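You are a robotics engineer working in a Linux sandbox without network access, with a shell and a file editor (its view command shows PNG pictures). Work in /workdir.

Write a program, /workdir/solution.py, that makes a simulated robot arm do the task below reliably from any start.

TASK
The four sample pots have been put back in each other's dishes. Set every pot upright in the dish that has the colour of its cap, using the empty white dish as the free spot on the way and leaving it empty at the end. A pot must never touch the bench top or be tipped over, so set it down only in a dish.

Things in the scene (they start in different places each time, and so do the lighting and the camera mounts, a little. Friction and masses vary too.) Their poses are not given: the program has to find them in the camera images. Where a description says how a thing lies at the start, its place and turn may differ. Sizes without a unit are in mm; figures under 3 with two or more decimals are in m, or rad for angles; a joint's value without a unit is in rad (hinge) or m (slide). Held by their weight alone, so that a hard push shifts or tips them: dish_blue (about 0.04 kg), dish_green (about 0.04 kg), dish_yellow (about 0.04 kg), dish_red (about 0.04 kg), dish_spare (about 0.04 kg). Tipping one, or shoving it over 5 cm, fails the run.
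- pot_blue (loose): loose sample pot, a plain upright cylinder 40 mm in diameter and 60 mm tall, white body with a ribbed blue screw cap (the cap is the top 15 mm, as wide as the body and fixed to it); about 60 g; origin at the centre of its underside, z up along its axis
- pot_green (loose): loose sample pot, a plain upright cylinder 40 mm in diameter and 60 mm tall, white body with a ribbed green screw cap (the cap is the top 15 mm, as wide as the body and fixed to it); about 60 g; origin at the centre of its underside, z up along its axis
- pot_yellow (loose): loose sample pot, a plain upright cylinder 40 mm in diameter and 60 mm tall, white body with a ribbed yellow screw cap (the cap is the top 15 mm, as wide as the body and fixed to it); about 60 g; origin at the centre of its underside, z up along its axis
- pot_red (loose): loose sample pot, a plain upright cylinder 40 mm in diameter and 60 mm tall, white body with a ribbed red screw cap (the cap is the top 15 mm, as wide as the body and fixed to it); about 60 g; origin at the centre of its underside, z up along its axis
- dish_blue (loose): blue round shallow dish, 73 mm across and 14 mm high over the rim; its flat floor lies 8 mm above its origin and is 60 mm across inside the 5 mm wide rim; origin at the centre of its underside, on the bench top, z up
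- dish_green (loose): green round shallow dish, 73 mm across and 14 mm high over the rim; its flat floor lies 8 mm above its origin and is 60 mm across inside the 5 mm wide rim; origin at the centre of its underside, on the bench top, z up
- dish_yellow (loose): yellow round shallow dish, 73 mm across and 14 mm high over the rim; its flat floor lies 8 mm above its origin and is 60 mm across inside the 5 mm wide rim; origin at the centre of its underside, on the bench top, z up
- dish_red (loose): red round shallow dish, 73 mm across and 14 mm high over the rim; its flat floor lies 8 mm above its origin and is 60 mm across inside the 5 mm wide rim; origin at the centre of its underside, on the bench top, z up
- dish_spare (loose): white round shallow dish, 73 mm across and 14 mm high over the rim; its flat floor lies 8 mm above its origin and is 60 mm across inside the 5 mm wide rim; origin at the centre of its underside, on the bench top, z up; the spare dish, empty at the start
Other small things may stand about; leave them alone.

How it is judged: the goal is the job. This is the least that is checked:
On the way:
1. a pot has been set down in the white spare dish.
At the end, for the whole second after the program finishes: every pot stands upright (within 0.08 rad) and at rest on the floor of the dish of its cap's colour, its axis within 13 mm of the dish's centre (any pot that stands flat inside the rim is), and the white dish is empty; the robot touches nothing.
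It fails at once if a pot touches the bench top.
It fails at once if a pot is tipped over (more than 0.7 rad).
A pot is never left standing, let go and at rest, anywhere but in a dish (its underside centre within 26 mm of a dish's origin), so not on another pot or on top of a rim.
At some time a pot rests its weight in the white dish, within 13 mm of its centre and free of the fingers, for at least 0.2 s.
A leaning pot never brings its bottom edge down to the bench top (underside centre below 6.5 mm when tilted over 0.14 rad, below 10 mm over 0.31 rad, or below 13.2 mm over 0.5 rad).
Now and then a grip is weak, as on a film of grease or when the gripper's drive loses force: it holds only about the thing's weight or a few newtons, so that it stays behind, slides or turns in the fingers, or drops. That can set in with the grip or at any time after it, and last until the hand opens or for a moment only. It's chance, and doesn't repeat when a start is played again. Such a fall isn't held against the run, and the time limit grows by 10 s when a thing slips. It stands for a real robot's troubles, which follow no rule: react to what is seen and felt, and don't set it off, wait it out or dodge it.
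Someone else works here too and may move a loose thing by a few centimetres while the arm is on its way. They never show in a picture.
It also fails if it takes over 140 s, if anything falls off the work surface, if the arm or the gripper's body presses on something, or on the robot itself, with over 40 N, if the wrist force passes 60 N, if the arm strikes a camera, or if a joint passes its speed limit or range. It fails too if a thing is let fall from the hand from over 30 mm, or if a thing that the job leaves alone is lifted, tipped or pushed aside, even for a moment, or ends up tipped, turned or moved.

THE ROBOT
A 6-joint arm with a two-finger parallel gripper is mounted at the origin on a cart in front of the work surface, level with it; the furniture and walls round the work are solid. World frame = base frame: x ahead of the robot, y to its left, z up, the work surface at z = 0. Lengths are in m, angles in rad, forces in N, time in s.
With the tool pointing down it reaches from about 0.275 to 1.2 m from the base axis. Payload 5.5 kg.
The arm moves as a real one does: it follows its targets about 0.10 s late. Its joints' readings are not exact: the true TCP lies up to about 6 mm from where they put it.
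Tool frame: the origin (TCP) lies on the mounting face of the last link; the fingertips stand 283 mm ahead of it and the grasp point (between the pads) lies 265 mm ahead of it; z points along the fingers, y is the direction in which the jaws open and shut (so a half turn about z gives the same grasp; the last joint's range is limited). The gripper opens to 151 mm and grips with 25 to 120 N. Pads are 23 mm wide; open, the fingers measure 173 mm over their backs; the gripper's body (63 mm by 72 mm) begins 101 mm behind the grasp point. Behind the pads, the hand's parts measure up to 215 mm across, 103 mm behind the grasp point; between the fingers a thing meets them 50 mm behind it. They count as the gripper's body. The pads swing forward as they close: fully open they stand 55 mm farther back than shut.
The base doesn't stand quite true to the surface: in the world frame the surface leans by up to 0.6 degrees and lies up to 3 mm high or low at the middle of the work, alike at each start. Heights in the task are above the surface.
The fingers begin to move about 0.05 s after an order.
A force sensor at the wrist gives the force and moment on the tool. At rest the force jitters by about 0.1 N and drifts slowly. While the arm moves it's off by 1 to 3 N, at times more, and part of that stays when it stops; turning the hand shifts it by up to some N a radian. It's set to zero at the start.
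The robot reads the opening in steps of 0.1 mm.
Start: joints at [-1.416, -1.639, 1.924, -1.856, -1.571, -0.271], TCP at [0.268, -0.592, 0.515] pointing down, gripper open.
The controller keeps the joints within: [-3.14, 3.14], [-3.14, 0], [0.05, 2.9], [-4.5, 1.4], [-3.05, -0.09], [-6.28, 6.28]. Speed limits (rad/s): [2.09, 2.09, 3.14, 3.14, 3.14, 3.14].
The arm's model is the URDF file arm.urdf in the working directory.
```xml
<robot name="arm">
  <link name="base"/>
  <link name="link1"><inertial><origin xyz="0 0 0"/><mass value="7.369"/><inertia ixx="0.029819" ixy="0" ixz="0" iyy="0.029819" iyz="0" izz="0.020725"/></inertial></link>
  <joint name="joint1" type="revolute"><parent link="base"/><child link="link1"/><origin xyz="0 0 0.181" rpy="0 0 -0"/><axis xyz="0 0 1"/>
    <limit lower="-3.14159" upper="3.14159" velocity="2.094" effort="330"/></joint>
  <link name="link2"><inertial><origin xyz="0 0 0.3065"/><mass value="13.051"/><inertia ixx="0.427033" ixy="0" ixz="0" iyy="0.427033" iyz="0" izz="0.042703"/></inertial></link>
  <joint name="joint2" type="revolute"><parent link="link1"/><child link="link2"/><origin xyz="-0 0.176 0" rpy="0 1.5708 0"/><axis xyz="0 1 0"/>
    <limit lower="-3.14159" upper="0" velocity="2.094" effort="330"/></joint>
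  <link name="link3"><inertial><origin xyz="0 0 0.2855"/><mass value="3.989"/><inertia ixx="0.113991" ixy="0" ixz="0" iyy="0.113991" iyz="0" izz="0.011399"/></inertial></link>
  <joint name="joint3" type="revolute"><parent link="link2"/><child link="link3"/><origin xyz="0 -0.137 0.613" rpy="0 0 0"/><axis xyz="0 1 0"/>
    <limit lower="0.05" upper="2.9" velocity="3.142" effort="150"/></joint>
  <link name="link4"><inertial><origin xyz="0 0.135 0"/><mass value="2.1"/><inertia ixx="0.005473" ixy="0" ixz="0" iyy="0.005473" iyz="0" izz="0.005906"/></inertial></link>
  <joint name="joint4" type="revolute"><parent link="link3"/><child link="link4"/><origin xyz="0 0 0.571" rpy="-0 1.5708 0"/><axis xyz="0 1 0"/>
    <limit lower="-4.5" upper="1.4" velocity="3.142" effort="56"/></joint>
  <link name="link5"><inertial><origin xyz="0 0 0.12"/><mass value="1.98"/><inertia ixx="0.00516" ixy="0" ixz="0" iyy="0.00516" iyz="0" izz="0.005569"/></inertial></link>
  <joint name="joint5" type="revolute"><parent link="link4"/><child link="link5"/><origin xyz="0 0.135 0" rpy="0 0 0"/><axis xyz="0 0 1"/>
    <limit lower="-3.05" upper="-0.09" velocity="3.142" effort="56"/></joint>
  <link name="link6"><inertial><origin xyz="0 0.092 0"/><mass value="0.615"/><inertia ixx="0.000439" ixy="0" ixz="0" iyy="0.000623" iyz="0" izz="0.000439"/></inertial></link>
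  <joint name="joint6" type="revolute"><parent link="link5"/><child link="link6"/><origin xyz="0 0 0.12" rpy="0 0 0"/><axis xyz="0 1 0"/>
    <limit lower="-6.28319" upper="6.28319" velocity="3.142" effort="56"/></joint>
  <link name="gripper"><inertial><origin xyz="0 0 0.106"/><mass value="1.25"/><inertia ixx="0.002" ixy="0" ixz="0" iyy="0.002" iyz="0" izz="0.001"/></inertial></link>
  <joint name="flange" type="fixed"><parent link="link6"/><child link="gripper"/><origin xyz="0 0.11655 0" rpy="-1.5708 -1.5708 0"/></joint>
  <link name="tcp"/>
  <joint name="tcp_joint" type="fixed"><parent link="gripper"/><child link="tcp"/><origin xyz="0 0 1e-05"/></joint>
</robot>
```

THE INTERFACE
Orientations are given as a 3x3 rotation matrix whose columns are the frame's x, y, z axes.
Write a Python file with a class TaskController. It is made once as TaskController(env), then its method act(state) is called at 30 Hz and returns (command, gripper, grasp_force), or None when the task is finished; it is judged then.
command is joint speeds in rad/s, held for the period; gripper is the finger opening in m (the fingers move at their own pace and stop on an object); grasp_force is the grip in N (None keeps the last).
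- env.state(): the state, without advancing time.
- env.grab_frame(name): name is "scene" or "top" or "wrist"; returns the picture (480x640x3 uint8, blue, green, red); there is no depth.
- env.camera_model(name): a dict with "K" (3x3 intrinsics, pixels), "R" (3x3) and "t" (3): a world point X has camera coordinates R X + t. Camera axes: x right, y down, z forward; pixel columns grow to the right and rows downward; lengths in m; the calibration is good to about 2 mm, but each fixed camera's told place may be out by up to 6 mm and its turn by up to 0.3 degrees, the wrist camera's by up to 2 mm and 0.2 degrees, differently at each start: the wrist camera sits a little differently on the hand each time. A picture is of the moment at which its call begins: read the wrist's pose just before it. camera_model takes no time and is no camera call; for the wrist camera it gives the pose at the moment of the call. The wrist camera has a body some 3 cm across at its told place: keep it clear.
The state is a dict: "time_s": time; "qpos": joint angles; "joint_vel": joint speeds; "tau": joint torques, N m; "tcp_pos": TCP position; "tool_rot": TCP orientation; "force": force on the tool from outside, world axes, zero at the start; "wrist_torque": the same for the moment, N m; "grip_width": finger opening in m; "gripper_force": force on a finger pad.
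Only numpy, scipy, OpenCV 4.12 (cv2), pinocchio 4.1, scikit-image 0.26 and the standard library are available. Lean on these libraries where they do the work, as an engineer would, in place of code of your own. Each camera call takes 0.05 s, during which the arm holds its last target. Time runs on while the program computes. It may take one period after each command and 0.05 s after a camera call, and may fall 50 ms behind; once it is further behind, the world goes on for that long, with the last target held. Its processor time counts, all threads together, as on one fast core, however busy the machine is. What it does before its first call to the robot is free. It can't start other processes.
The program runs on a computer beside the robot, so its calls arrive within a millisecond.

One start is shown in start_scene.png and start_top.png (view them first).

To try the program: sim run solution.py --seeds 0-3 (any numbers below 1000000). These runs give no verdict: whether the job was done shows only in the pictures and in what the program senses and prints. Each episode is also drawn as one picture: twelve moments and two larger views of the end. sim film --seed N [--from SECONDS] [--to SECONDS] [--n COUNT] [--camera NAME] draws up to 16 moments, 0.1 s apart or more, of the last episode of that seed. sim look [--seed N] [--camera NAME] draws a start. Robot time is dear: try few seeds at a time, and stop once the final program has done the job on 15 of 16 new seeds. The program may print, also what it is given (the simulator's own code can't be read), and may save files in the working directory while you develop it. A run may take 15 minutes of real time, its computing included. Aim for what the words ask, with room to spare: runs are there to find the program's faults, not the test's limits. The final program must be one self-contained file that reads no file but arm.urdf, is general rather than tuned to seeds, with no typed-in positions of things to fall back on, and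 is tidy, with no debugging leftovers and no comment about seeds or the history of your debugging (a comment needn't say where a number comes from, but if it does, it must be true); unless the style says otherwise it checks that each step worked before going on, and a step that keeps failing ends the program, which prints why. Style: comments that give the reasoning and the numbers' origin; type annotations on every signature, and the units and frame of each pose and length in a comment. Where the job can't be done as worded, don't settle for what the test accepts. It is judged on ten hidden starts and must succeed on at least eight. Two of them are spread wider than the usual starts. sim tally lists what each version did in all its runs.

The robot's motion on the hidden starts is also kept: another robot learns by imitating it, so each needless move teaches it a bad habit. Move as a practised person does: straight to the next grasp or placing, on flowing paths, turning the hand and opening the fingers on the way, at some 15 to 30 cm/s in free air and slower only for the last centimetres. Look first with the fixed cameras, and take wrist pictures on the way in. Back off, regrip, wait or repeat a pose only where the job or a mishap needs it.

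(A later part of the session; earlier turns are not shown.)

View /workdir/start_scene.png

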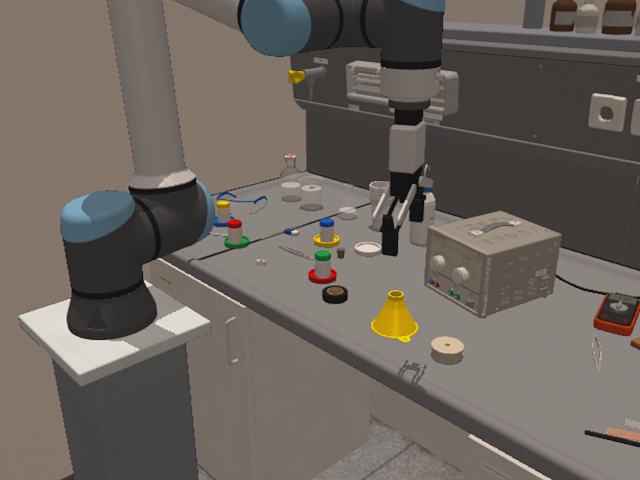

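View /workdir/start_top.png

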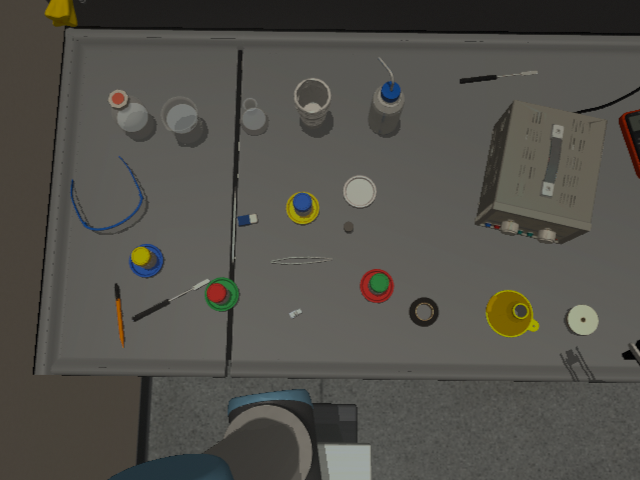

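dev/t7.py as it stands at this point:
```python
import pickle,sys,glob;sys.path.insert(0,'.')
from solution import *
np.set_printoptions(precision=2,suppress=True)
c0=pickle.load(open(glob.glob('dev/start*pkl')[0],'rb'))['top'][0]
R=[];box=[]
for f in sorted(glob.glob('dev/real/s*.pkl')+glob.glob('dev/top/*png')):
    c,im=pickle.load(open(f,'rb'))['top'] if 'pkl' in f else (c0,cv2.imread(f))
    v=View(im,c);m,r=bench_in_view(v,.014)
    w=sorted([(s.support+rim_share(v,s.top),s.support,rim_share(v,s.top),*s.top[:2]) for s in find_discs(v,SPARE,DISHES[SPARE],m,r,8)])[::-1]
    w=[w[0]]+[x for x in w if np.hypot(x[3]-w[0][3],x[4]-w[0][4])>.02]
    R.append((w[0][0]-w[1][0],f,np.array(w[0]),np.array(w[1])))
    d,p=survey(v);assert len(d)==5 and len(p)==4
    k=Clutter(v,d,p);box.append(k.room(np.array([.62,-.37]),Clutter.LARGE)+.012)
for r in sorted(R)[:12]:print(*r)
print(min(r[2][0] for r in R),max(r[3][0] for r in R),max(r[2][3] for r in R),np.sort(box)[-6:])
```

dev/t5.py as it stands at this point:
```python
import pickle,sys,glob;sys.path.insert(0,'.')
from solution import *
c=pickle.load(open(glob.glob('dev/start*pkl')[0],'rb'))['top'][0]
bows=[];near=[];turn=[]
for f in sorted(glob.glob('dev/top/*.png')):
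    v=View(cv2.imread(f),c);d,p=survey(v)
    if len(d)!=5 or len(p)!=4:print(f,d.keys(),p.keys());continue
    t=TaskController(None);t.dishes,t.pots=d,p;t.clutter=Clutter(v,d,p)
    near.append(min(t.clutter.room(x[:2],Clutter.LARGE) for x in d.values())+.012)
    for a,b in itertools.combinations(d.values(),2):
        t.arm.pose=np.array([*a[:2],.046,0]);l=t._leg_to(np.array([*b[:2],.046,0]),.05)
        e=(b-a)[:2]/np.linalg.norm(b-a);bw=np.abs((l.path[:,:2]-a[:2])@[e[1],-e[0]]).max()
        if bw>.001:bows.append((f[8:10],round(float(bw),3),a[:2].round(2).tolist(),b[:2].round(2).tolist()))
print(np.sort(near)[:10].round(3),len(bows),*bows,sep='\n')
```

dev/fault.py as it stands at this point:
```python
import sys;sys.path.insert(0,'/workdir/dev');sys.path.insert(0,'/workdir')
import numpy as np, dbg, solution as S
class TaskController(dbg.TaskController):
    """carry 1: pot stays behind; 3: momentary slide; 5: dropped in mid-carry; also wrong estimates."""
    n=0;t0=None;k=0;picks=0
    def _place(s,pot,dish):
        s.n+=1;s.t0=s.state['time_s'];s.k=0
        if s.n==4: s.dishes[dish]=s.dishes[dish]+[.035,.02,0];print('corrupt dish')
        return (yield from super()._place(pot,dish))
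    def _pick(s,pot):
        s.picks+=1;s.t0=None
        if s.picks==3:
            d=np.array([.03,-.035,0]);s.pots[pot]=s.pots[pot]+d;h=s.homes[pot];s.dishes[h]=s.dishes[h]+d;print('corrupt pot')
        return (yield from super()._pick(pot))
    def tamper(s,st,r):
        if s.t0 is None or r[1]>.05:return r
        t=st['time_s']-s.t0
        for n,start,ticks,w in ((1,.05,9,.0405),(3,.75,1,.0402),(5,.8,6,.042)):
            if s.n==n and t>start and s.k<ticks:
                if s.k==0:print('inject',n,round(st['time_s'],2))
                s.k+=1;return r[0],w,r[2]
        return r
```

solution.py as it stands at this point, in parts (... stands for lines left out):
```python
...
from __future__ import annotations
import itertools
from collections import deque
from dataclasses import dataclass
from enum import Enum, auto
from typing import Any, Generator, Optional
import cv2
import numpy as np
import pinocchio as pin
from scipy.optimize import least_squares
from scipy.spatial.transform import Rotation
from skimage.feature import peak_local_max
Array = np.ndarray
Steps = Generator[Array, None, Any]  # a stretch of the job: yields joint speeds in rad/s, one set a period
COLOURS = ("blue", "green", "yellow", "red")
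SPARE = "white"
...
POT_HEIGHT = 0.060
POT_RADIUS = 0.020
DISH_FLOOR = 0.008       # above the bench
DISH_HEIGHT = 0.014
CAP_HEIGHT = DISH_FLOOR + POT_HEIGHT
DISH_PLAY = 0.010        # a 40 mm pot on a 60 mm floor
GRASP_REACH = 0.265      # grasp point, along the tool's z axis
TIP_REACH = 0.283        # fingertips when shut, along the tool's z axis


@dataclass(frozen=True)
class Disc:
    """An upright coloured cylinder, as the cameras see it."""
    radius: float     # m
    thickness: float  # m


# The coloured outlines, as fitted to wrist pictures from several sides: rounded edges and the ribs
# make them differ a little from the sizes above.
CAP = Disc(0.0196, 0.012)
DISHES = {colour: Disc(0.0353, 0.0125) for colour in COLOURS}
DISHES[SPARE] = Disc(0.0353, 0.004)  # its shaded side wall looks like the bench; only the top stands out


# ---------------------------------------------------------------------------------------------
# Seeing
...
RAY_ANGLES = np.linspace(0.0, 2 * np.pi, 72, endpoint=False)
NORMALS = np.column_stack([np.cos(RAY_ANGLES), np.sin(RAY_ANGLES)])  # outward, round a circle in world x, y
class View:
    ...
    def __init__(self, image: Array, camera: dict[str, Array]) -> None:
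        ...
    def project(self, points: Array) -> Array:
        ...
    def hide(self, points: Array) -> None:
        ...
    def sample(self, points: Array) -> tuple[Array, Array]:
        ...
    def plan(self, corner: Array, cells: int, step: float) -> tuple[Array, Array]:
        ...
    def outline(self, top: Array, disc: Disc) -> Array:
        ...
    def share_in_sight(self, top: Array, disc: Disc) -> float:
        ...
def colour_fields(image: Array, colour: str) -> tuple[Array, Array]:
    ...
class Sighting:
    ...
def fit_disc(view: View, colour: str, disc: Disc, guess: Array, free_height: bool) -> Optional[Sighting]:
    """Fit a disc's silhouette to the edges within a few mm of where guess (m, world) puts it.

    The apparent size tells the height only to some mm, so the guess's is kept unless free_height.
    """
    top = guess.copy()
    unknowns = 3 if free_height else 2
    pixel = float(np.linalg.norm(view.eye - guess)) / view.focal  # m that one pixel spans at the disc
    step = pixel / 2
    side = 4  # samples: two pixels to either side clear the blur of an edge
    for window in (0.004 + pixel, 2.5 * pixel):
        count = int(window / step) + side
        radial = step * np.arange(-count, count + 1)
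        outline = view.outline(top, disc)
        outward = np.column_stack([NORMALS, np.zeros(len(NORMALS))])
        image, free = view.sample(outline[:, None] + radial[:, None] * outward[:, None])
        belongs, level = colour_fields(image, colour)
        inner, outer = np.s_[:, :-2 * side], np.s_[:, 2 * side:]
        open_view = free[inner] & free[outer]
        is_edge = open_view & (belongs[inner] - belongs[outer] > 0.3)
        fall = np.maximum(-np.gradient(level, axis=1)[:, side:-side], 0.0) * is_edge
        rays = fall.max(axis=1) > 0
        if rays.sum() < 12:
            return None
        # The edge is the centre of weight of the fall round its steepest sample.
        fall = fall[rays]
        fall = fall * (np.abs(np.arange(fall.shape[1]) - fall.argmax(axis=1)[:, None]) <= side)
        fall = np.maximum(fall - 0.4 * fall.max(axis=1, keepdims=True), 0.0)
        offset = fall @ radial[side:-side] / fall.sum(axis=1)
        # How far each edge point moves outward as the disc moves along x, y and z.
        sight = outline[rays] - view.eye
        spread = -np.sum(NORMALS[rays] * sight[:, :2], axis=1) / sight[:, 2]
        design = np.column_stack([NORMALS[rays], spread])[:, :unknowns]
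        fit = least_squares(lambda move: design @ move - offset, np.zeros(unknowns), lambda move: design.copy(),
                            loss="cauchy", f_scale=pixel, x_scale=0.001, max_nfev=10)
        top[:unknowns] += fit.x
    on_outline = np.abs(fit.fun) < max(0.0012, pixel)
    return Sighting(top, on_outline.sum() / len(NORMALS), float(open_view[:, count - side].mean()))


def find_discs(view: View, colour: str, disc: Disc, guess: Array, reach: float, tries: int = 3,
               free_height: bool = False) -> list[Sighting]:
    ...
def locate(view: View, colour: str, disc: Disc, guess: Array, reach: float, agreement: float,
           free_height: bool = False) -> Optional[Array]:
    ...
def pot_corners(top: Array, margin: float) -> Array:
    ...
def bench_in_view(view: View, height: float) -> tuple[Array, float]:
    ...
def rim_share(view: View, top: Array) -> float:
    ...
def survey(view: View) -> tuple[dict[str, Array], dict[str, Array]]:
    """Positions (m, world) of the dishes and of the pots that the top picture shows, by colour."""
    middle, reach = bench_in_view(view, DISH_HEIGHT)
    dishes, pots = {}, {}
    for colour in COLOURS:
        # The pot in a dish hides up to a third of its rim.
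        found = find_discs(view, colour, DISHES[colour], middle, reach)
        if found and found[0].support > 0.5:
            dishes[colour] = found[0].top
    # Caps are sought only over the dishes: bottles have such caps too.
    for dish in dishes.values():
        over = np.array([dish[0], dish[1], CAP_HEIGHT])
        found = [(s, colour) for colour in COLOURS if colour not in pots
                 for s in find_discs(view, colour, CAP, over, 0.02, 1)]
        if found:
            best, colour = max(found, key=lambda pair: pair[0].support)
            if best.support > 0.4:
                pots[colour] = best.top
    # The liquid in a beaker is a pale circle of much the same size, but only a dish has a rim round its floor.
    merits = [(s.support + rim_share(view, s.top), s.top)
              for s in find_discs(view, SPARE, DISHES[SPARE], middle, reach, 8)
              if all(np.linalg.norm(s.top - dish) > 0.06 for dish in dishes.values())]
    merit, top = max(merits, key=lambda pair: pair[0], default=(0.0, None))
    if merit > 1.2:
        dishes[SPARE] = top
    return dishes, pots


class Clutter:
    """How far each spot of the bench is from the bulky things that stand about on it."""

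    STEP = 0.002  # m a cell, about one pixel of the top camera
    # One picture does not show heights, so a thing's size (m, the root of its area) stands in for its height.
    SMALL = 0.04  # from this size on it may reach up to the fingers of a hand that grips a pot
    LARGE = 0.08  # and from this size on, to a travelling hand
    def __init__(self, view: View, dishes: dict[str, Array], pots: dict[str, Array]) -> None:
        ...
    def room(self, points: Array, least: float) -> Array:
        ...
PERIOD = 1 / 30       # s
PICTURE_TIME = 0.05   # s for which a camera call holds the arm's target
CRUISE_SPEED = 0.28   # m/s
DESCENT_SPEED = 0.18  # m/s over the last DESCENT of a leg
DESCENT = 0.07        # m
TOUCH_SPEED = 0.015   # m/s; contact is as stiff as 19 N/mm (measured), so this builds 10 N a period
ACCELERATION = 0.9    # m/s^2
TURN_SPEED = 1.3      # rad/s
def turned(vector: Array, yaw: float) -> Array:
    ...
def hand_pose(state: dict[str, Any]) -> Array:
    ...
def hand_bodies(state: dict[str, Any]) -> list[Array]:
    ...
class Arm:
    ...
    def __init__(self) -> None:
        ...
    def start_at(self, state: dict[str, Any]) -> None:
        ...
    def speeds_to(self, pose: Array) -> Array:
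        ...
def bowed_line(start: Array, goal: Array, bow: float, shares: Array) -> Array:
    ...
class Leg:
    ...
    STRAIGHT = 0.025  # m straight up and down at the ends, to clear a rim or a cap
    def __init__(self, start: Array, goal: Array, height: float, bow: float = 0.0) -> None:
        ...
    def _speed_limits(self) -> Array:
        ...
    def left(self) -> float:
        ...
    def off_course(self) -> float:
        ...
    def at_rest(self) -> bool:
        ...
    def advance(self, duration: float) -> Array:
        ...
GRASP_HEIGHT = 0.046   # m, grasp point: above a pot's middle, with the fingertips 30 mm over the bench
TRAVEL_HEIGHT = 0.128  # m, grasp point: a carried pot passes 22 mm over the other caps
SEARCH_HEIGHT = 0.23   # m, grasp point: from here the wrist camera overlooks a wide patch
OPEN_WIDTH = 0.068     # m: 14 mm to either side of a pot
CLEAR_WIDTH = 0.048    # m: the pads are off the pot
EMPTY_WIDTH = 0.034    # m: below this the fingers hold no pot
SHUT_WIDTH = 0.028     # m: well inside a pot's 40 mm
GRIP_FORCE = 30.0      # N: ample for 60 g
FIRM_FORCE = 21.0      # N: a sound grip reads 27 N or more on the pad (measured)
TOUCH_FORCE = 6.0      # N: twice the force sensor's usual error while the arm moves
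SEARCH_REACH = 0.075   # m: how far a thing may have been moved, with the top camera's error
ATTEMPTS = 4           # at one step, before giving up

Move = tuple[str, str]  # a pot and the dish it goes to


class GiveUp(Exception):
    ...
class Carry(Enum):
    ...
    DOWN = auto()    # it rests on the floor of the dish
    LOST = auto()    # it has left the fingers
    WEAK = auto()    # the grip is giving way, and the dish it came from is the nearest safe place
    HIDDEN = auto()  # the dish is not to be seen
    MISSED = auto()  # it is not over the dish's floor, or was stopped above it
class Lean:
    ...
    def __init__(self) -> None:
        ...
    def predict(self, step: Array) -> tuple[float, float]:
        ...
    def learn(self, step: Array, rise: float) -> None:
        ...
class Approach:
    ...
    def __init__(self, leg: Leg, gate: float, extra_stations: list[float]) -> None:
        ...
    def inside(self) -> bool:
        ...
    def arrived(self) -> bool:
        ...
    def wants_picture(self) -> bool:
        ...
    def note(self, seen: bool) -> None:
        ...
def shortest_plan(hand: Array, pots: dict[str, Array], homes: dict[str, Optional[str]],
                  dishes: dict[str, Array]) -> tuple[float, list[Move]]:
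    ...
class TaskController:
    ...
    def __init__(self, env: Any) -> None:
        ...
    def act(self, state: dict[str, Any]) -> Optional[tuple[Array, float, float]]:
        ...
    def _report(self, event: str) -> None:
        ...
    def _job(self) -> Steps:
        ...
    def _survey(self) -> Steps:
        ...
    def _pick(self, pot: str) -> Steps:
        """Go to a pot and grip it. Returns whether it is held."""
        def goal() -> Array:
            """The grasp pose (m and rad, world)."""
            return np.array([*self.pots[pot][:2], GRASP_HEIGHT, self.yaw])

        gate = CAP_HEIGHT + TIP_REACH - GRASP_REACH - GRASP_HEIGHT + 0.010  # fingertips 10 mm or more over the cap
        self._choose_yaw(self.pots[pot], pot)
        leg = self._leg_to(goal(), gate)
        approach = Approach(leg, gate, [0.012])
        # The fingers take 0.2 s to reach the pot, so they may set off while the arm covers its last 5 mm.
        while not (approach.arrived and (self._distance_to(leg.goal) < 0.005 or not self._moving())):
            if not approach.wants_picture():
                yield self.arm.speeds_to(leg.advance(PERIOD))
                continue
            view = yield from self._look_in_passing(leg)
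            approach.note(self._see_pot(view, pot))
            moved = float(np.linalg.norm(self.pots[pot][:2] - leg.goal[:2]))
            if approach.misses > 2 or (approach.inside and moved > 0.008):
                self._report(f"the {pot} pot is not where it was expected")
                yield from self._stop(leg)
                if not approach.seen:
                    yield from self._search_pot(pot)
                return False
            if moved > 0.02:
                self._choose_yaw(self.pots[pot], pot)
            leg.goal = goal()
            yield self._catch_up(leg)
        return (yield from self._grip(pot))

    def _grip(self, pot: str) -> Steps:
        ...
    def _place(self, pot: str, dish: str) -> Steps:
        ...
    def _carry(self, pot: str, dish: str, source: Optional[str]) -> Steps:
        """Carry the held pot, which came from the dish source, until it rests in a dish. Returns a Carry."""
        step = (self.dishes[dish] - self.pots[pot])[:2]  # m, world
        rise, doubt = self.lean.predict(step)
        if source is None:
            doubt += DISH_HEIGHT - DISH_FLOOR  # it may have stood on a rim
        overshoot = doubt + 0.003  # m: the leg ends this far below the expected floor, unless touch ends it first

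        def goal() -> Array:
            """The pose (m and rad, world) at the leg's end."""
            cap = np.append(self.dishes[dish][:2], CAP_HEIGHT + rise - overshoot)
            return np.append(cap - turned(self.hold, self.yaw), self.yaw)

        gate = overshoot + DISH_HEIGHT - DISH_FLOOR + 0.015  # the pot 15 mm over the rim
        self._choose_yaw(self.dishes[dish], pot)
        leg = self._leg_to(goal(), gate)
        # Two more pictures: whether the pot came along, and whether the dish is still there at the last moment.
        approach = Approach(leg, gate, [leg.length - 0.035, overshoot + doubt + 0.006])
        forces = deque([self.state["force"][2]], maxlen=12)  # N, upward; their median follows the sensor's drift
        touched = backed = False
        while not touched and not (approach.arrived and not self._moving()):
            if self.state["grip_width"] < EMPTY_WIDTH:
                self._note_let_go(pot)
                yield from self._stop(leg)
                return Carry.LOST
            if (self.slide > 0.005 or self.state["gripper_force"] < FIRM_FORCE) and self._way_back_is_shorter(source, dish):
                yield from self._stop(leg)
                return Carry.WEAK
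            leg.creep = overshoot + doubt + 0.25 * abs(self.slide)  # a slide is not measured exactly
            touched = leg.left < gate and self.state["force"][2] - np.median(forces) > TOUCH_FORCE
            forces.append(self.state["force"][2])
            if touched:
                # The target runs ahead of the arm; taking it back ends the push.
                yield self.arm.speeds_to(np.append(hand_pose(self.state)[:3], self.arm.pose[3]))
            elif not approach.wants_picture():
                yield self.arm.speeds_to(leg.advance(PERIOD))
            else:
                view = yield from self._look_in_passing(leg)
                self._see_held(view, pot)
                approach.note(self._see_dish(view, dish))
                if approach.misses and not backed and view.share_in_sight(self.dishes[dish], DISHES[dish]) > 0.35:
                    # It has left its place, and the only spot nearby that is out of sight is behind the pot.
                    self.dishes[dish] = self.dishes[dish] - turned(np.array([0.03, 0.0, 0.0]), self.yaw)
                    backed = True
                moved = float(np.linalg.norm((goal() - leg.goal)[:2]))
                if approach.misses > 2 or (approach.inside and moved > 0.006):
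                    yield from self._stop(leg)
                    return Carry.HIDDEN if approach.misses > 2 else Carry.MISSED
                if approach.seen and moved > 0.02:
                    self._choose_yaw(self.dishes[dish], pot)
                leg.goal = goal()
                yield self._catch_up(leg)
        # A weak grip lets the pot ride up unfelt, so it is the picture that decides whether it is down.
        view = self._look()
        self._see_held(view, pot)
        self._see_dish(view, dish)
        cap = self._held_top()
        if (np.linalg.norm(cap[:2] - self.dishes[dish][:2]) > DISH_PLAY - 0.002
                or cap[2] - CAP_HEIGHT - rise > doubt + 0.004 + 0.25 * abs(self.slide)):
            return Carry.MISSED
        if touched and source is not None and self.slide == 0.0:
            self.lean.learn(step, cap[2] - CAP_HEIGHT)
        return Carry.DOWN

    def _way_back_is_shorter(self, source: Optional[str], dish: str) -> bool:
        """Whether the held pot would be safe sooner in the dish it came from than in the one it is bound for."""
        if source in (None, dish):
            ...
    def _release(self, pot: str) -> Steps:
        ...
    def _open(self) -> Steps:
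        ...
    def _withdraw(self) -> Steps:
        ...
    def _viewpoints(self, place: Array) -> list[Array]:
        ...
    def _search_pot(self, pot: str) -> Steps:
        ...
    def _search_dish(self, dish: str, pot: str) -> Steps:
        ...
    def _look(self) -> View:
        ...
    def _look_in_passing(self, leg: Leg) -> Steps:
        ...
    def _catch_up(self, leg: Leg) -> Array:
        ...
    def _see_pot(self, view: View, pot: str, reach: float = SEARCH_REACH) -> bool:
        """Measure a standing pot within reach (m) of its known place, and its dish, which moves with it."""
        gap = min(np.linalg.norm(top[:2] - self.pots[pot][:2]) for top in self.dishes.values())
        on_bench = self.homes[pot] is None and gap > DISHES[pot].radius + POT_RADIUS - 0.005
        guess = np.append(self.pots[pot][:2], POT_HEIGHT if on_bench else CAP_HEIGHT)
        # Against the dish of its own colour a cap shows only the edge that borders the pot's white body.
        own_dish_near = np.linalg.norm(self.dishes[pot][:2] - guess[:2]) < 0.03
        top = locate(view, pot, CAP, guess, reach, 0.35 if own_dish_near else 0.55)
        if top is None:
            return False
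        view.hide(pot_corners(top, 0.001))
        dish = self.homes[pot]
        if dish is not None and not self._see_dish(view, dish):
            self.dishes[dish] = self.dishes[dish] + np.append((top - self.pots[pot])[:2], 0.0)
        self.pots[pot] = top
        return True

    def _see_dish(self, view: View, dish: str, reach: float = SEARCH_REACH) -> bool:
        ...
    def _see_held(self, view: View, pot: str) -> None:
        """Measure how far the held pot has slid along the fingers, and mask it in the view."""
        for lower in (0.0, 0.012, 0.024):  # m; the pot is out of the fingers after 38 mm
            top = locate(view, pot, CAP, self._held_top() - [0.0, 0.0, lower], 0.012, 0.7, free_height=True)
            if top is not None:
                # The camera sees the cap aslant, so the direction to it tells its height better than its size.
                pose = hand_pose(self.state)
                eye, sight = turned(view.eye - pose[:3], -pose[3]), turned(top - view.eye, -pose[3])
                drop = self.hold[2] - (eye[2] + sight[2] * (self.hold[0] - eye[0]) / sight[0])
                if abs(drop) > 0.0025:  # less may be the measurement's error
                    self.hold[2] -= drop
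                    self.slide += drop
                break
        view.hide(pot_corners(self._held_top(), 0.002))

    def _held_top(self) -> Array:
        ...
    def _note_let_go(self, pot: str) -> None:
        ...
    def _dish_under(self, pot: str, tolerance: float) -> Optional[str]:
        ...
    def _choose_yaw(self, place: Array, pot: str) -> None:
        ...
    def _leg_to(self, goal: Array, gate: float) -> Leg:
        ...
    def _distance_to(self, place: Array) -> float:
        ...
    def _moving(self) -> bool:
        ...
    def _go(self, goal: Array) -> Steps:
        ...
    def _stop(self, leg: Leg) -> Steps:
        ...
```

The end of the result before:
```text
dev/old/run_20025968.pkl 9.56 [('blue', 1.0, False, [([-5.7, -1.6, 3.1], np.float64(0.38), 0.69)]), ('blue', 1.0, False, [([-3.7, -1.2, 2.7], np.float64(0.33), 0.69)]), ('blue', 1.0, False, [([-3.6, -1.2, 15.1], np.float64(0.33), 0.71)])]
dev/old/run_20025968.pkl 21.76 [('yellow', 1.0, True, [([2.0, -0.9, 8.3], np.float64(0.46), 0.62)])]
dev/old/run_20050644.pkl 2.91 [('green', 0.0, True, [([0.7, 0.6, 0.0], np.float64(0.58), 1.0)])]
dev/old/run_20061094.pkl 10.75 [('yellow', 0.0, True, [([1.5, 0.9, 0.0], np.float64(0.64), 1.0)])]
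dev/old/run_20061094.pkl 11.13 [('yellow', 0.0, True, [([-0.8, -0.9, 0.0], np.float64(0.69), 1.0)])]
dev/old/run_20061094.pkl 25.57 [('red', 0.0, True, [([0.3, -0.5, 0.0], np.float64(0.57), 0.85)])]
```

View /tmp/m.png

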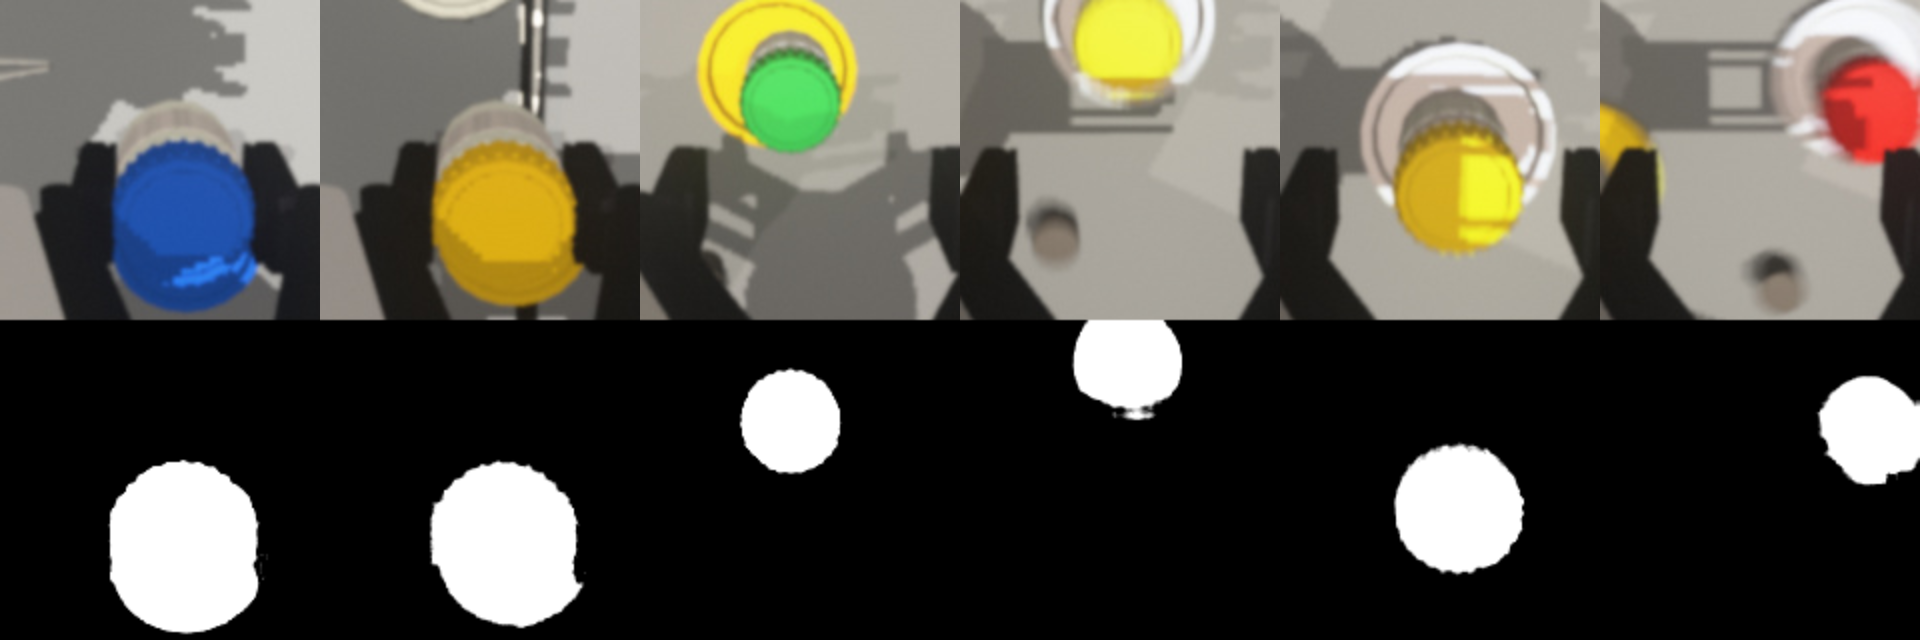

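```bash
cd /workdir; python - <<'E'
s=open('solution.py').read()
def rep(a,b):
    global s
    assert s.count(a)==1,(a,s.count(a))
    s=s.replace(a,b)
rep("s.support + rim_share(view, s.top)","s.support + 2 * rim_share(view, s.top)")
rep("    if merit > 1.2:\n","    if merit > 1.3:  # out of 3; a plain disc gets little over 1\n")
rep("    thickness: float  # m\n","    thickness: float  # m\n    roughness: float = 0.0012  # m by which an edge may stray from the circle and still belong to it\n")
rep("CAP = Disc(0.0196, 0.012)","CAP = Disc(0.0196, 0.012, 0.0016)")
rep("max(0.0012, pixel)","max(disc.roughness, pixel)")
rep("0.35 if own_dish_near else 0.55","0.35 if own_dish_near else 0.5")
rep("0.012, 0.7, free_height=True","0.012, 0.88, free_height=True")
rep('''GRIP_FORCE = 30.0      # N: ample for 60 g
FIRM_FORCE = 21.0      # N: a sound grip reads 27 N or more on the pad (measured)''','''GRIP_FORCE = 25.0      # N, the gripper's least: ample for 60 g, and a pot that strikes something gives way soonest
FIRM_FORCE = 17.0      # N on the pad: below two thirds of the ordered force the grip is failing''')
rep('''            if (self.slide > 0.005 or self.state["gripper_force"] < FIRM_FORCE) and self._way_back_is_shorter(source, dish):
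''','''            slack = slack + 1 if self.state["gripper_force"] < FIRM_FORCE else 0
            if slack == 1:
                approach.stations.append(leg.left - 0.01)  # see what that has done to the pot
            if (self.slide > 0.005 or slack > 2) and self._way_back_is_shorter(source, dish):
''')
rep('''        touched = backed = False
''','''        touched = backed = False
        slack = 0  # periods in a row in which the pads pressed too little
''')
rep("LARGE = 0.08 ","LARGE = 0.09 ")
open('solution.py','w').write(s)
E
python dev/t7.py | tail -4; python dev/t5.py; awk 'length>120{print FILENAME": "NR}' solution.py; python -m pyflakes solution.py; sed -n 1,420p solution.py
```

```text
0.8194444444444444 dev/real/s42.pkl [1.75 0.97 0.78 0.49 0.18] [0.93 0.88 0.06 0.84 0.26]
0.8333333333333334 dev/top/13.png [1.76 1.   0.76 0.64 0.21] [0.93 0.89 0.04 0.87 0.28]
0.8472222222222223 dev/top/11.png [1.74 1.   0.74 0.51 0.13] [0.89 0.82 0.07 0.83 0.27]
1.4166666666666667 1.027777777777778 0.7138714666828962 [0.03 0.03 0.03 0.03 0.03 0.04]
[0.051 0.069 0.071 0.072 0.08  0.081 0.082 0.082 0.082 0.084]
7
('11', 0.02, [0.67, -0.02], [0.37, 0.22])
('11', 0.03, [0.59, -0.22], [0.37, 0.22])
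('11', 0.06, [0.4, -0.14], [0.37, 0.22])
('11', 0.01, [0.37, 0.22], [0.51, 0.13])
('25', 0.06, [0.51, 0.16], [0.55, -0.29])
('25', 0.06, [0.55, -0.29], [0.43, -0.12])
('26', 0.01, [0.41, 0.19], [0.46, -0.12])
solution.py:14:1: 'itertools' imported but unused
"""Sort four sample pots into the dishes of their caps' colours, by way of the spare white dish.

The top camera gives the layout. On the way in to each grasp or placing the wrist camera measures
the cap or dish again, which removes the calibration errors and follows things that were moved.
A pot is set down by feel, and watched while it is carried.

Units are m, rad, s and N. Positions are in the world (base) frame unless a comment says otherwise.
The position of a pot is the centre of its cap's top, that of a dish the centre of its rim's top.
A pose of the hand is (x, y, z, yaw): the grasp point, with the fingers pointing straight down and
the tool's x axis at the angle yaw from the world's.
"""
from __future__ import annotations

import itertools
from collections import deque
from dataclasses import dataclass
from enum import Enum, auto
from typing import Any, Generator, Optional

import cv2
import numpy as np
import pinocchio as pin
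from scipy.optimize import least_squares
from scipy.spatial.transform import Rotation
from skimage.feature import peak_local_max

Array = np.ndarray
Steps = Generator[Array, None, Any]  # a stretch of the job: yields joint speeds in rad/s, one set a period

COLOURS = ("blue", "green", "yellow", "red")
SPARE = "white"

# Sizes from the task sheet, m.
POT_HEIGHT = 0.060
POT_RADIUS = 0.020
DISH_FLOOR = 0.008       # above the bench
DISH_HEIGHT = 0.014
CAP_HEIGHT = DISH_FLOOR + POT_HEIGHT
DISH_PLAY = 0.010        # a 40 mm pot on a 60 mm floor
GRASP_REACH = 0.265      # grasp point, along the tool's z axis
TIP_REACH = 0.283        # fingertips when shut, along the tool's z axis


@dataclass(frozen=True)
class Disc:
    """An upright coloured cylinder, as the cameras see it."""
    radius: float     # m
    thickness: float  # m
    roughness: float = 0.0012  # m by which an edge may stray from the circle and still belong to it


# The coloured outlines, as fitted to wrist pictures from several sides: rounded edges and the ribs
# make them differ a little from the sizes above.
CAP = Disc(0.0196, 0.012, 0.0016)
DISHES = {colour: Disc(0.0353, 0.0125) for colour in COLOURS}
DISHES[SPARE] = Disc(0.0353, 0.004)  # its shaded side wall looks like the bench; only the top stands out


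# ---------------------------------------------------------------------------------------------
# Seeing
# ---------------------------------------------------------------------------------------------

RAY_ANGLES = np.linspace(0.0, 2 * np.pi, 72, endpoint=False)
NORMALS = np.column_stack([np.cos(RAY_ANGLES), np.sin(RAY_ANGLES)])  # outward, round a circle in world x, y


class View:
    """A picture with its camera, and the part of it that the robot's own hand does not hide."""

    def __init__(self, image: Array, camera: dict[str, Array]) -> None:
        self.image = image
        self.matrix = camera["K"] @ np.column_stack([camera["R"], camera["t"]])  # world (m) to pixels
        self.eye = -camera["R"].T @ camera["t"]  # m, world
        self.focal = float(camera["K"][0, 0])    # pixels
        self.free = np.full(image.shape[:2], 255, np.uint8)

    def project(self, points: Array) -> Array:
        """Pixels (column, row) of world points (m)."""
        seen = points @ self.matrix[:, :3].T + self.matrix[:, 3]
        return seen[..., :2] / np.maximum(seen[..., 2:], 1e-3)

    def hide(self, points: Array) -> None:
        """Mark the convex body with these corners (m, world) as being in the way."""
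        cv2.fillConvexPoly(self.free, cv2.convexHull(np.round(self.project(points)).astype(np.int32)), 0)

    def sample(self, points: Array) -> tuple[Array, Array]:
        """Colours at a 2-D array of world points (m), and which of these points are in sight."""
        pixels = self.project(points).astype(np.float32)
        return (cv2.remap(self.image, pixels, None, cv2.INTER_LINEAR).astype(np.float32),
                cv2.remap(self.free, pixels, None, cv2.INTER_LINEAR) == 255)

    def plan(self, corner: Array, cells: int, step: float) -> tuple[Array, Array]:
        """As sample, on a level square grid: cell [i, j] lies at corner + step * (j, i, 0) (m, world)."""
        grid = np.array([[step, 0, corner[0]], [0, step, corner[1]], [0, 0, corner[2]], [0, 0, 1]])
        image, free = (cv2.warpPerspective(source, self.matrix @ grid, (cells, cells),
                                           flags=cv2.INTER_LINEAR | cv2.WARP_INVERSE_MAP)
                       for source in (self.image, self.free))
        return image.astype(np.float32), free == 255

    def outline(self, top: Array, disc: Disc) -> Array:
        """Points (m, world) of a disc's silhouette: its lower edge on the camera's side, else its upper."""
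        near = NORMALS @ (self.eye - top)[:2] > disc.radius
        return np.column_stack([top[:2] + disc.radius * NORMALS, top[2] - disc.thickness * near])

    def share_in_sight(self, top: Array, disc: Disc) -> float:
        """The share of the silhouette of a disc at top (m, world) that the picture would show."""
        return float(self.sample(self.outline(top, disc)[None])[1].mean())


def colour_fields(image: Array, colour: str) -> tuple[Array, Array]:
    """Two measures of how much each pixel is of a colour, both falling at such a thing's outline.

    The first hardly changes in shadow, and tells whether an edge is the thing's. The second is
    linear in the pixel values, so its steepest fall lies on the edge however blurred that is.
    """
    blue, green, red = image[..., 0], image[..., 1], image[..., 2]
    if colour == SPARE:
        # White differs from the grey bench by a ratio of brightness, the same in light and shadow.
        # The camera squeezes bright tones together; the second term spreads them out again.
        grey = np.minimum(np.minimum(blue, green), red)
        return 2.0 * np.log(grey + 10.0) - 0.8 * np.log(270.0 - grey), grey
    if colour == "yellow":
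        excess = np.minimum(red, green) - blue - 0.5 * np.abs(red - green)
    elif colour == "red":
        excess = red - np.maximum(green, blue)
    elif colour == "green":
        excess = green - np.maximum(red, blue)
    else:
        excess = blue - (red + green) / 2  # overexposed, this blue turns towards cyan
    # Grey things under tinted light stay below the ramp; the 15 keeps noise in black out.
    purity = excess / (np.maximum(np.maximum(blue, green), red) + 15.0)
    low = {"yellow": 0.25, "red": 0.25, "green": 0.14, "blue": 0.18}[colour]
    return np.clip((purity - low) / 0.15, 0.0, 1.0), excess


@dataclass
class Sighting:
    top: Array      # m, world
    support: float  # share of the whole silhouette that was seen where the fit puts it
    visible: float  # share of the whole silhouette that is in sight


def fit_disc(view: View, colour: str, disc: Disc, guess: Array, free_height: bool) -> Optional[Sighting]:
    """Fit a disc's silhouette to the edges within a few mm of where guess (m, world) puts it.

    The apparent size tells the height only to some mm, so the guess's is kept unless free_height.
    """
    top = guess.copy()
    unknowns = 3 if free_height else 2
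    pixel = float(np.linalg.norm(view.eye - guess)) / view.focal  # m that one pixel spans at the disc
    step = pixel / 2
    side = 4  # samples: two pixels to either side clear the blur of an edge
    for window in (0.004 + pixel, 2.5 * pixel):
        count = int(window / step) + side
        radial = step * np.arange(-count, count + 1)
        outline = view.outline(top, disc)
        outward = np.column_stack([NORMALS, np.zeros(len(NORMALS))])
        image, free = view.sample(outline[:, None] + radial[:, None] * outward[:, None])
        belongs, level = colour_fields(image, colour)
        inner, outer = np.s_[:, :-2 * side], np.s_[:, 2 * side:]
        open_view = free[inner] & free[outer]
        is_edge = open_view & (belongs[inner] - belongs[outer] > 0.3)
        fall = np.maximum(-np.gradient(level, axis=1)[:, side:-side], 0.0) * is_edge
        rays = fall.max(axis=1) > 0
        if rays.sum() < 12:
            return None
        # The edge is the centre of weight of the fall round its steepest sample.
        fall = fall[rays]
        fall = fall * (np.abs(np.arange(fall.shape[1]) - fall.argmax(axis=1)[:, None]) <= side)
        fall = np.maximum(fall - 0.4 * fall.max(axis=1, keepdims=True), 0.0)
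        offset = fall @ radial[side:-side] / fall.sum(axis=1)
        # How far each edge point moves outward as the disc moves along x, y and z.
        sight = outline[rays] - view.eye
        spread = -np.sum(NORMALS[rays] * sight[:, :2], axis=1) / sight[:, 2]
        design = np.column_stack([NORMALS[rays], spread])[:, :unknowns]
        fit = least_squares(lambda move: design @ move - offset, np.zeros(unknowns), lambda move: design.copy(),
                            loss="cauchy", f_scale=pixel, x_scale=0.001, max_nfev=10)
        top[:unknowns] += fit.x
    on_outline = np.abs(fit.fun) < max(disc.roughness, pixel)
    return Sighting(top, on_outline.sum() / len(NORMALS), float(open_view[:, count - side].mean()))


def find_discs(view: View, colour: str, disc: Disc, guess: Array, reach: float, tries: int = 3,
               free_height: bool = False) -> list[Sighting]:
    """Discs of a colour within reach (m, along x and y) of guess (m, world), best supported first.

    Edges vote for the centre of a circle of the disc's size; the highest peaks are then fitted.
    """
    step = float(np.linalg.norm(view.eye - guess)) / view.focal * 1.2 + 0.0004
    ring = int(disc.radius / step) + 4  # cells, half the width of the voting kernel
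    half = int(reach / step) + ring
    corner = guess - [half * step, half * step, disc.thickness / 2]
    image, free = view.plan(corner, 2 * half + 1, step)
    belongs = cv2.GaussianBlur(colour_fields(image, colour)[0], (0, 0), 1.0)
    slope = [cv2.Sobel(belongs, cv2.CV_32F, *order, scale=1 / 8) for order in ((1, 0), (0, 1))]
    # Faint and strong edges count almost alike, so that a shadow's border cannot outvote a rim.
    weight = cv2.erode(free.astype(np.uint8), np.ones((3, 3))) / (cv2.magnitude(*slope) + 0.06)
    along = np.mgrid[-ring:ring + 1, -ring:ring + 1][::-1].astype(np.float32)
    distance = np.hypot(*along) + 1e-6
    band = np.exp(-0.5 * (distance - disc.radius / step) ** 2)
    votes = sum(cv2.filter2D(g * weight, -1, -band * a / distance / band.sum()) for g, a in zip(slope, along))
    found = []
    for row, column in peak_local_max(votes, min_distance=3, threshold_abs=0.08, num_peaks=tries,
                                      exclude_border=ring):
        start = np.array([corner[0] + column * step, corner[1] + row * step, guess[2]])
        found.append(fit_disc(view, colour, disc, start, free_height))
    return sorted((s for s in found if s is not None), key=lambda s: -s.support)


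def locate(view: View, colour: str, disc: Disc, guess: Array, reach: float, agreement: float,
           free_height: bool = False) -> Optional[Array]:
    """The position (m, world) of the disc within reach (m) of guess, or None if none can be trusted.

    At least the share agreement of the outline that is in sight must fit, and a third of a circle in all.
    """
    for sighting in find_discs(view, colour, disc, guess, reach, free_height=free_height):
        if sighting.support > max(0.3, agreement * sighting.visible):
            return sighting.top
    return None


def pot_corners(top: Array, margin: float) -> Array:
    """Points (m, world) round the upright pot whose cap is at top, widened by margin (m)."""
    ring = top[:2] + (POT_RADIUS + margin) * NORMALS[::6]
    return np.vstack([np.column_stack([ring, np.full(len(ring), z)]) for z in (top[2], top[2] - POT_HEIGHT)])


def bench_in_view(view: View, height: float) -> tuple[Array, float]:
    """The middle (m, world) and half width (m) of what a downward camera shows at a height (m)."""
    axis = view.matrix[2, :3]
    distance = (height - view.eye[2]) / axis[2]
    return view.eye + distance * axis, distance * view.image.shape[1] / 2 / view.focal


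def rim_share(view: View, top: Array) -> float:
    """The share of the way round a dish at top (m, world) on which a dark line parts its floor from its rim."""
    radii = np.linspace(0.026, 0.035, 10)  # m; the rim's shaded inner wall lies at 0.030
    points = top + radii[:, None] * np.column_stack([NORMALS, np.zeros(len(NORMALS))])[:, None]
    grey = view.sample(points)[0].mean(axis=2)
    floor_side = np.maximum.accumulate(grey, axis=1)
    rim_side = np.maximum.accumulate(grey[:, ::-1], axis=1)[:, ::-1]
    return float(np.mean(np.any(grey < 0.96 * np.minimum(floor_side, rim_side) - 1.0, axis=1)))


def survey(view: View) -> tuple[dict[str, Array], dict[str, Array]]:
    """Positions (m, world) of the dishes and of the pots that the top picture shows, by colour."""
    middle, reach = bench_in_view(view, DISH_HEIGHT)
    dishes, pots = {}, {}
    for colour in COLOURS:
        # The pot in a dish hides up to a third of its rim.
        found = find_discs(view, colour, DISHES[colour], middle, reach)
        if found and found[0].support > 0.5:
            dishes[colour] = found[0].top
    # Caps are sought only over the dishes: bottles have such caps too.
    for dish in dishes.values():
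        over = np.array([dish[0], dish[1], CAP_HEIGHT])
        found = [(s, colour) for colour in COLOURS if colour not in pots
                 for s in find_discs(view, colour, CAP, over, 0.02, 1)]
        if found:
            best, colour = max(found, key=lambda pair: pair[0].support)
            if best.support > 0.4:
                pots[colour] = best.top
    # The liquid in a beaker is a pale circle of much the same size, but only a dish has a rim round its floor.
    merits = [(s.support + 2 * rim_share(view, s.top), s.top)
              for s in find_discs(view, SPARE, DISHES[SPARE], middle, reach, 8)
              if all(np.linalg.norm(s.top - dish) > 0.06 for dish in dishes.values())]
    merit, top = max(merits, key=lambda pair: pair[0], default=(0.0, None))
    if merit > 1.3:  # out of 3; a plain disc gets little over 1
        dishes[SPARE] = top
    return dishes, pots


class Clutter:
    """How far each spot of the bench is from the bulky things that stand about on it."""

    STEP = 0.002  # m a cell, about one pixel of the top camera
    # One picture does not show heights, so a thing's size (m, the root of its area) stands in for its height.
    SMALL = 0.04  # from this size on it may reach up to the fingers of a hand that grips a pot
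    LARGE = 0.09  # and from this size on, to a travelling hand

    def __init__(self, view: View, dishes: dict[str, Array], pots: dict[str, Array]) -> None:
        middle, reach = bench_in_view(view, 0.0)
        self.corner = middle - [reach, reach, 0.0]  # m, world
        for top in pots.values():
            view.hide(pot_corners(top, 0.005))
        for colour, top in dishes.items():
            view.hide(view.outline(top, Disc(DISHES[colour].radius + 0.007, DISH_HEIGHT)))
        image, free = view.plan(self.corner, int(2 * reach / self.STEP), self.STEP)
        # Bulky things show as patches full of edges; shadows, seams and thin tools only as lines.
        edges = cv2.Canny((70 * np.log(image / 8 + 1)).astype(np.uint8), 14, 28) * free.astype(np.uint8)
        brush = cv2.getStructuringElement(cv2.MORPH_ELLIPSE, (13, 13))
        patches = cv2.morphologyEx(cv2.morphologyEx(edges, cv2.MORPH_CLOSE, brush), cv2.MORPH_OPEN, brush)
        _, labels, stats, _ = cv2.connectedComponentsWithStats(patches)
        size = (patches > 0) * np.sqrt(stats[labels, cv2.CC_STAT_AREA]) * self.STEP
        self.distances = {least: cv2.distanceTransform((size < least).astype(np.uint8), cv2.DIST_L2, 3) * self.STEP
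                          for least in (self.SMALL, self.LARGE)}

    def room(self, points: Array, least: float) -> Array:
        """Distance (m) from each point (x, y in m, world) to the nearest thing of size least (SMALL or LARGE)."""
        distance = self.distances[least]
        cells = np.clip(np.round((points - self.corner[:2]) / self.STEP).astype(int), 0, len(distance) - 1)
        return distance[cells[..., 1], cells[..., 0]] - 0.012  # the top camera's 6 mm and 0.3 degrees


# ---------------------------------------------------------------------------------------------
# Moving
# ---------------------------------------------------------------------------------------------

PERIOD = 1 / 30       # s
PICTURE_TIME = 0.05   # s for which a camera call holds the arm's target
CRUISE_SPEED = 0.28   # m/s
DESCENT_SPEED = 0.18  # m/s over the last DESCENT of a leg
DESCENT = 0.07        # m
TOUCH_SPEED = 0.015   # m/s; contact is as stiff as 19 N/mm (measured), so this builds 10 N a period
ACCELERATION = 0.9    # m/s^2
TURN_SPEED = 1.3      # rad/s


def turned(vector: Array, yaw: float) -> Array:
    """A vector (m) turned by yaw (rad) about the vertical."""
    return Rotation.from_euler("z", yaw).apply(vector)


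def hand_pose(state: dict[str, Any]) -> Array:
    """The hand's measured pose (m and rad, world)."""
    rotation = state["tool_rot"]
    return np.append(state["tcp_pos"] + GRASP_REACH * rotation[:, 2], np.arctan2(rotation[1, 0], rotation[0, 0]))


def hand_bodies(state: dict[str, Any]) -> list[Array]:
    """Corners (m, world) of convex bodies that enclose the fingers, their linkages and the gripper's body."""
    gap = state["grip_width"] / 2
    tip = TIP_REACH - 0.080 + np.sqrt(0.080 ** 2 - gap ** 2)  # 80 mm links give the 55 mm swing of the pads
    # Each body joins two rectangles: (half thickness in x, y from, y to, z) in m, tool frame, read off wrist pictures.
    parts = [[(0.020, 0.0, 0.040, 0.110), (0.020, 0.0, 0.040, 0.148)],
             [(0.012, gap, gap + 0.016, tip - 0.050), (0.012, gap, gap + 0.012, tip)],
             [(0.018, 0.008, 0.042, 0.135), (0.016, gap + 0.002, gap + 0.034, tip - 0.050)]]
    bodies = [np.array([[x, side * y, z] for half, *span, z in part for x in (-half, half) for y in span])
              for part in parts for side in (-1, 1)]
    return [state["tcp_pos"] + body @ state["tool_rot"].T for body in bodies]


class Arm:
    """Turns hand poses into joint speeds. The robot adds the speeds up to its target; so does this."""

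    def __init__(self) -> None:
        self.model = pin.buildModelFromUrdf("arm.urdf")
        self.data = self.model.createData()
        self.tcp = self.model.getFrameId("tcp")
        self.joints = np.zeros(6)  # rad, the target
        self.pose = np.zeros(4)    # m and rad, world: the hand's pose at that target

    def start_at(self, state: dict[str, Any]) -> None:
        self.joints = np.array(state["qpos"])
        self.pose = hand_pose(state)

    def speeds_to(self, pose: Array) -> Array:
        """Joint speeds (rad/s) that bring the target to pose (m and rad, world) in one period."""
        rotation = Rotation.from_euler("xz", [np.pi, pose[3]]).as_matrix()
        position = pose[:3] - GRASP_REACH * rotation[:, 2]
        joints = self.joints
        for _ in range(3):  # Newton's method, from a start only millimetres away
            jacobian = pin.computeFrameJacobian(self.model, self.data, joints, self.tcp, pin.LOCAL_WORLD_ALIGNED)
            now = pin.updateFramePlacement(self.model, self.data, self.tcp)
            error = np.append(position - now.translation, pin.log3(rotation @ now.rotation.T))
            joints = joints + np.linalg.solve(jacobian, error)
        joints = np.clip(joints, self.model.lowerPositionLimit + 0.03, self.model.upperPositionLimit - 0.03)
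        speeds = (joints - self.joints) / PERIOD
        speeds /= max(1.0, float(np.max(np.abs(speeds) / (0.8 * self.model.velocityLimit))))
        self.joints = self.joints + speeds * PERIOD
        self.pose = pose.copy()
        return speeds


def bowed_line(start: Array, goal: Array, bow: float, shares: Array) -> Array:
    """Points (x, y in m, world) at these shares of the way from start to goal, bowed left by bow (m) midway."""
    across = goal[:2] - start[:2]
    left = np.array([-across[1], across[0]]) / np.linalg.norm(across)
    return start[:2] + np.outer(shares, across) + np.outer(4 * shares * (1 - shares) * bow, left)


class Leg:
    """One flowing move of the hand: up, across and down, with rounded corners.

    Its goal may be changed on the way: the rest of the path then drifts over to it smoothly.
    """

    STRAIGHT = 0.025  # m straight up and down at the ends, to clear a rim or a cap

    def __init__(self, start: Array, goal: Array, height: float, bow: float = 0.0) -> None:
        """Poses are in m and rad, world. The leg crosses at height (m), bowed to its left by bow (m)."""
        height = max(height, start[2], goal[2])
        across = np.append(goal[:2] - start[:2], 0.0)
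        span = float(np.linalg.norm(across))
        u = np.linspace(0.0, 1.0, 40)[:, None]
        halves = []
        for end, direction in ((start, across), (goal, -across)):
            bend = max(height - end[2] - self.STRAIGHT, 0.0)
            corner = np.array([end[0], end[1], height])
            before, after = corner - [0.0, 0.0, bend], corner + direction * min(0.5, 1.3 * bend / max(span, 1e-6))
            halves.append(np.vstack([end[:3], (1 - u) ** 2 * before + 2 * u * (1 - u) * corner + u ** 2 * after,
                                     after + u * (corner + direction / 2 - after)]))
        points = np.vstack([halves[0], halves[1][::-1]])
        if bow:
            points[:, :2] = bowed_line(start, goal, bow, np.linalg.norm(points[:, :2] - start[:2], axis=1) / span)
        marks = np.append(0.0, np.cumsum(np.linalg.norm(np.diff(points, axis=0), axis=1) + 1e-9))
        self.length = float(marks[-1])
        self.marks = np.linspace(0.0, self.length, int(self.length / 0.002) + 3)  # m along the path
        points = np.column_stack([np.interp(self.marks, marks, axis) for axis in points.T])
        # The hand turns only while it is clear of the things at either end.
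        turning = np.clip((self.marks - self.STRAIGHT) / max(self.length - self.STRAIGHT - 0.045, 0.002), 0.0, 1.0)
        turning = turning ** 2 * (3 - 2 * turning)
        turning[-1] = 1.0
        self.path = np.column_stack([points, start[3] + (goal[3] - start[3]) * turning])
        self.limits = self._speed_limits()
        self.goal = goal.copy()
        self.creep = 0.0       # m at the end that are taken at touching speed
        self.done = 0.0        # m along the path
        self.speed = 0.0       # m/s
        self.stop_short = 0.0  # m before the end at which to wait
```

```bash
cd /workdir; python - <<'E'
import pickle,glob,numpy as np
import solution as S
M=[];N=[]
for f in sorted(glob.glob('dev/old/run_200*')+glob.glob('dev/old/run_195*')):
  log,_,_=pickle.load(open(f,'rb'));fz=np.array([l[0]['force'][2] for l in log])
  for k in range(30,len(log)):
    if log[k-1][2]<.05<log[k][2]:
      M.append(max(fz[j]-np.median(fz[j-12:j]) for j in range(k-28,k-3)))
      if 'run_200' in f:N.append(fz[k-3:k+1]-np.median(fz[k-14:k-2]))
print(np.sort(M)[-10:].round(1));print(np.round(N,0)[:12])
E
```

```text
[2.9 3.  3.1 3.2 3.2 3.4 3.6 3.8 3.8 4.5]
[[ 0.  0. 16. 21.]
 [ 0.  0. 15. 18.]
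 [-0.  0. 14. 21.]
 [ 0.  1. 17. 20.]
 [ 1.  1. 15. 19.]
 [ 0.  1. 14. 18.]
 [ 0.  6. 21. 25.]
 [ 0.  0. 14. 15.]
 [ 0.  1. 14. 17.]
 [ 1.  1. 15. 18.]
 [ 1.  0. 10. 18.]
 [ 0.  0. 14. 15.]]
```

```bash
cd /workdir; python - <<'E'
s=open('solution.py').read()
def rep(a,b):
    global s
    assert s.count(a)==1,(a,s.count(a))
    s=s.replace(a,b)
rep("import itertools\n","")
rep("TOUCH_FORCE = 6.0      # N: twice the force sensor's usual error while the arm moves","TOUCH_FORCE = 8.0      # N: well over the force sensor's 1 to 3 N of error while the arm moves")
rep("if touched and source is not None and self.slide == 0.0:","if touched and source is not None and self.slide == 0.0 and abs(cap[2] - CAP_HEIGHT - rise) < doubt:")
rep("must fit, and a third of a circle in all.","must fit, and 0.3 of a circle in all.")
rep("+ 0.0004\n","+ 0.0004  # m a cell: a good pixel\n".replace("a good pixel","a little over a pixel"))
rep("    for window in (0.004 + pixel, 2.5 * pixel):\n","    for window in (0.004 + pixel, 2.5 * pixel):  # m to either side of the outline: a wide pass, then a narrow one\n")
rep("    # The liquid in a beaker is a pale circle of much the same size, but only a dish has a rim round its floor.","    # Liquid in a beaker shows as a pale circle of much the same size, but only a dish has a rim round its floor.")
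rep('''    def start_at(self, state: dict[str, Any]) -> None:
''','''    def start_at(self, state: dict[str, Any]) -> None:
        """Take the resting arm's joints as the target."""
''')
rep('''        def goal() -> Array:
            """The grasp pose''','''
        def goal() -> Array:
            """The grasp pose''')
rep('''        touched = backed = False
''','''        touched = False
        backed = False  # whether the dish has been looked for behind the pot
''')
open('solution.py','w').write(s)
E
python -m pyflakes solution.py; awk 'length>120{print FILENAME": "NR}' solution.py; sed -i 's/import numpy as np, dbg/import numpy as np, dbg/; s/(3,.75,1,.0402)/(3,.75,2,.0408)/' dev/fault.py; mv dev/run_* dev/old; sim run dev/fault.py --seeds 17,19
```

```text
seed 17: ran (24.87 s, 0.38 s of it while the program computed)
  peaks (forces smoothed over 0.04 s; joint_speed as a share of its limit): {'wrist_N': 20.06, 'joint_speed': 0.33}
  printed:
    inject 1 3.0
      3.3 s: the grip on the blue pot is weak; setting it back to grip it anew
      8.8 s: the blue pot stands in the white dish
    corrupt pot
    inject 3 12.32
     13.3 s: the yellow pot stands in the yellow dish
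    corrupt dish
     17.4 s: the green pot stands in the green dish
    inject 5 20.63
     21.1 s: the red pot has slipped out of the fingers
     23.4 s: giving up: the red pot is nowhere to be seen standing upright
    dev/run_20711022.pkl max cpu [0.026 0.034 0.286]
seed 19: ran (24.58 s, 0.35 s of it while the program computed)
  peaks (forces smoothed over 0.04 s; joint_speed as a share of its limit): {'wrist_N': 14.99, 'joint_speed': 0.31}
  printed:
    inject 1 3.33
      3.6 s: the grip on the blue pot is weak; setting it back to grip it anew
      8.2 s: the blue pot stands in the white dish
    corrupt pot
    inject 3 11.1
     11.4 s: the grip on the red pot is weak; setting it back to grip it anew
    corrupt dish
     17.2 s: the red pot stands in the red dish
    inject 5 20.4
     20.9 s: the green pot has slipped out of the fingers
     23.1 s: giving up: the green pot is nowhere to be seen standing upright
    dev/run_20720764.pkl max cpu [0.026 0.037 0.293]
seed 17 drawn, picture: /workdir/pics/film_57_17.png
seed 19 drawn, picture: /workdir/pics/film_57_19.png
2 run
```

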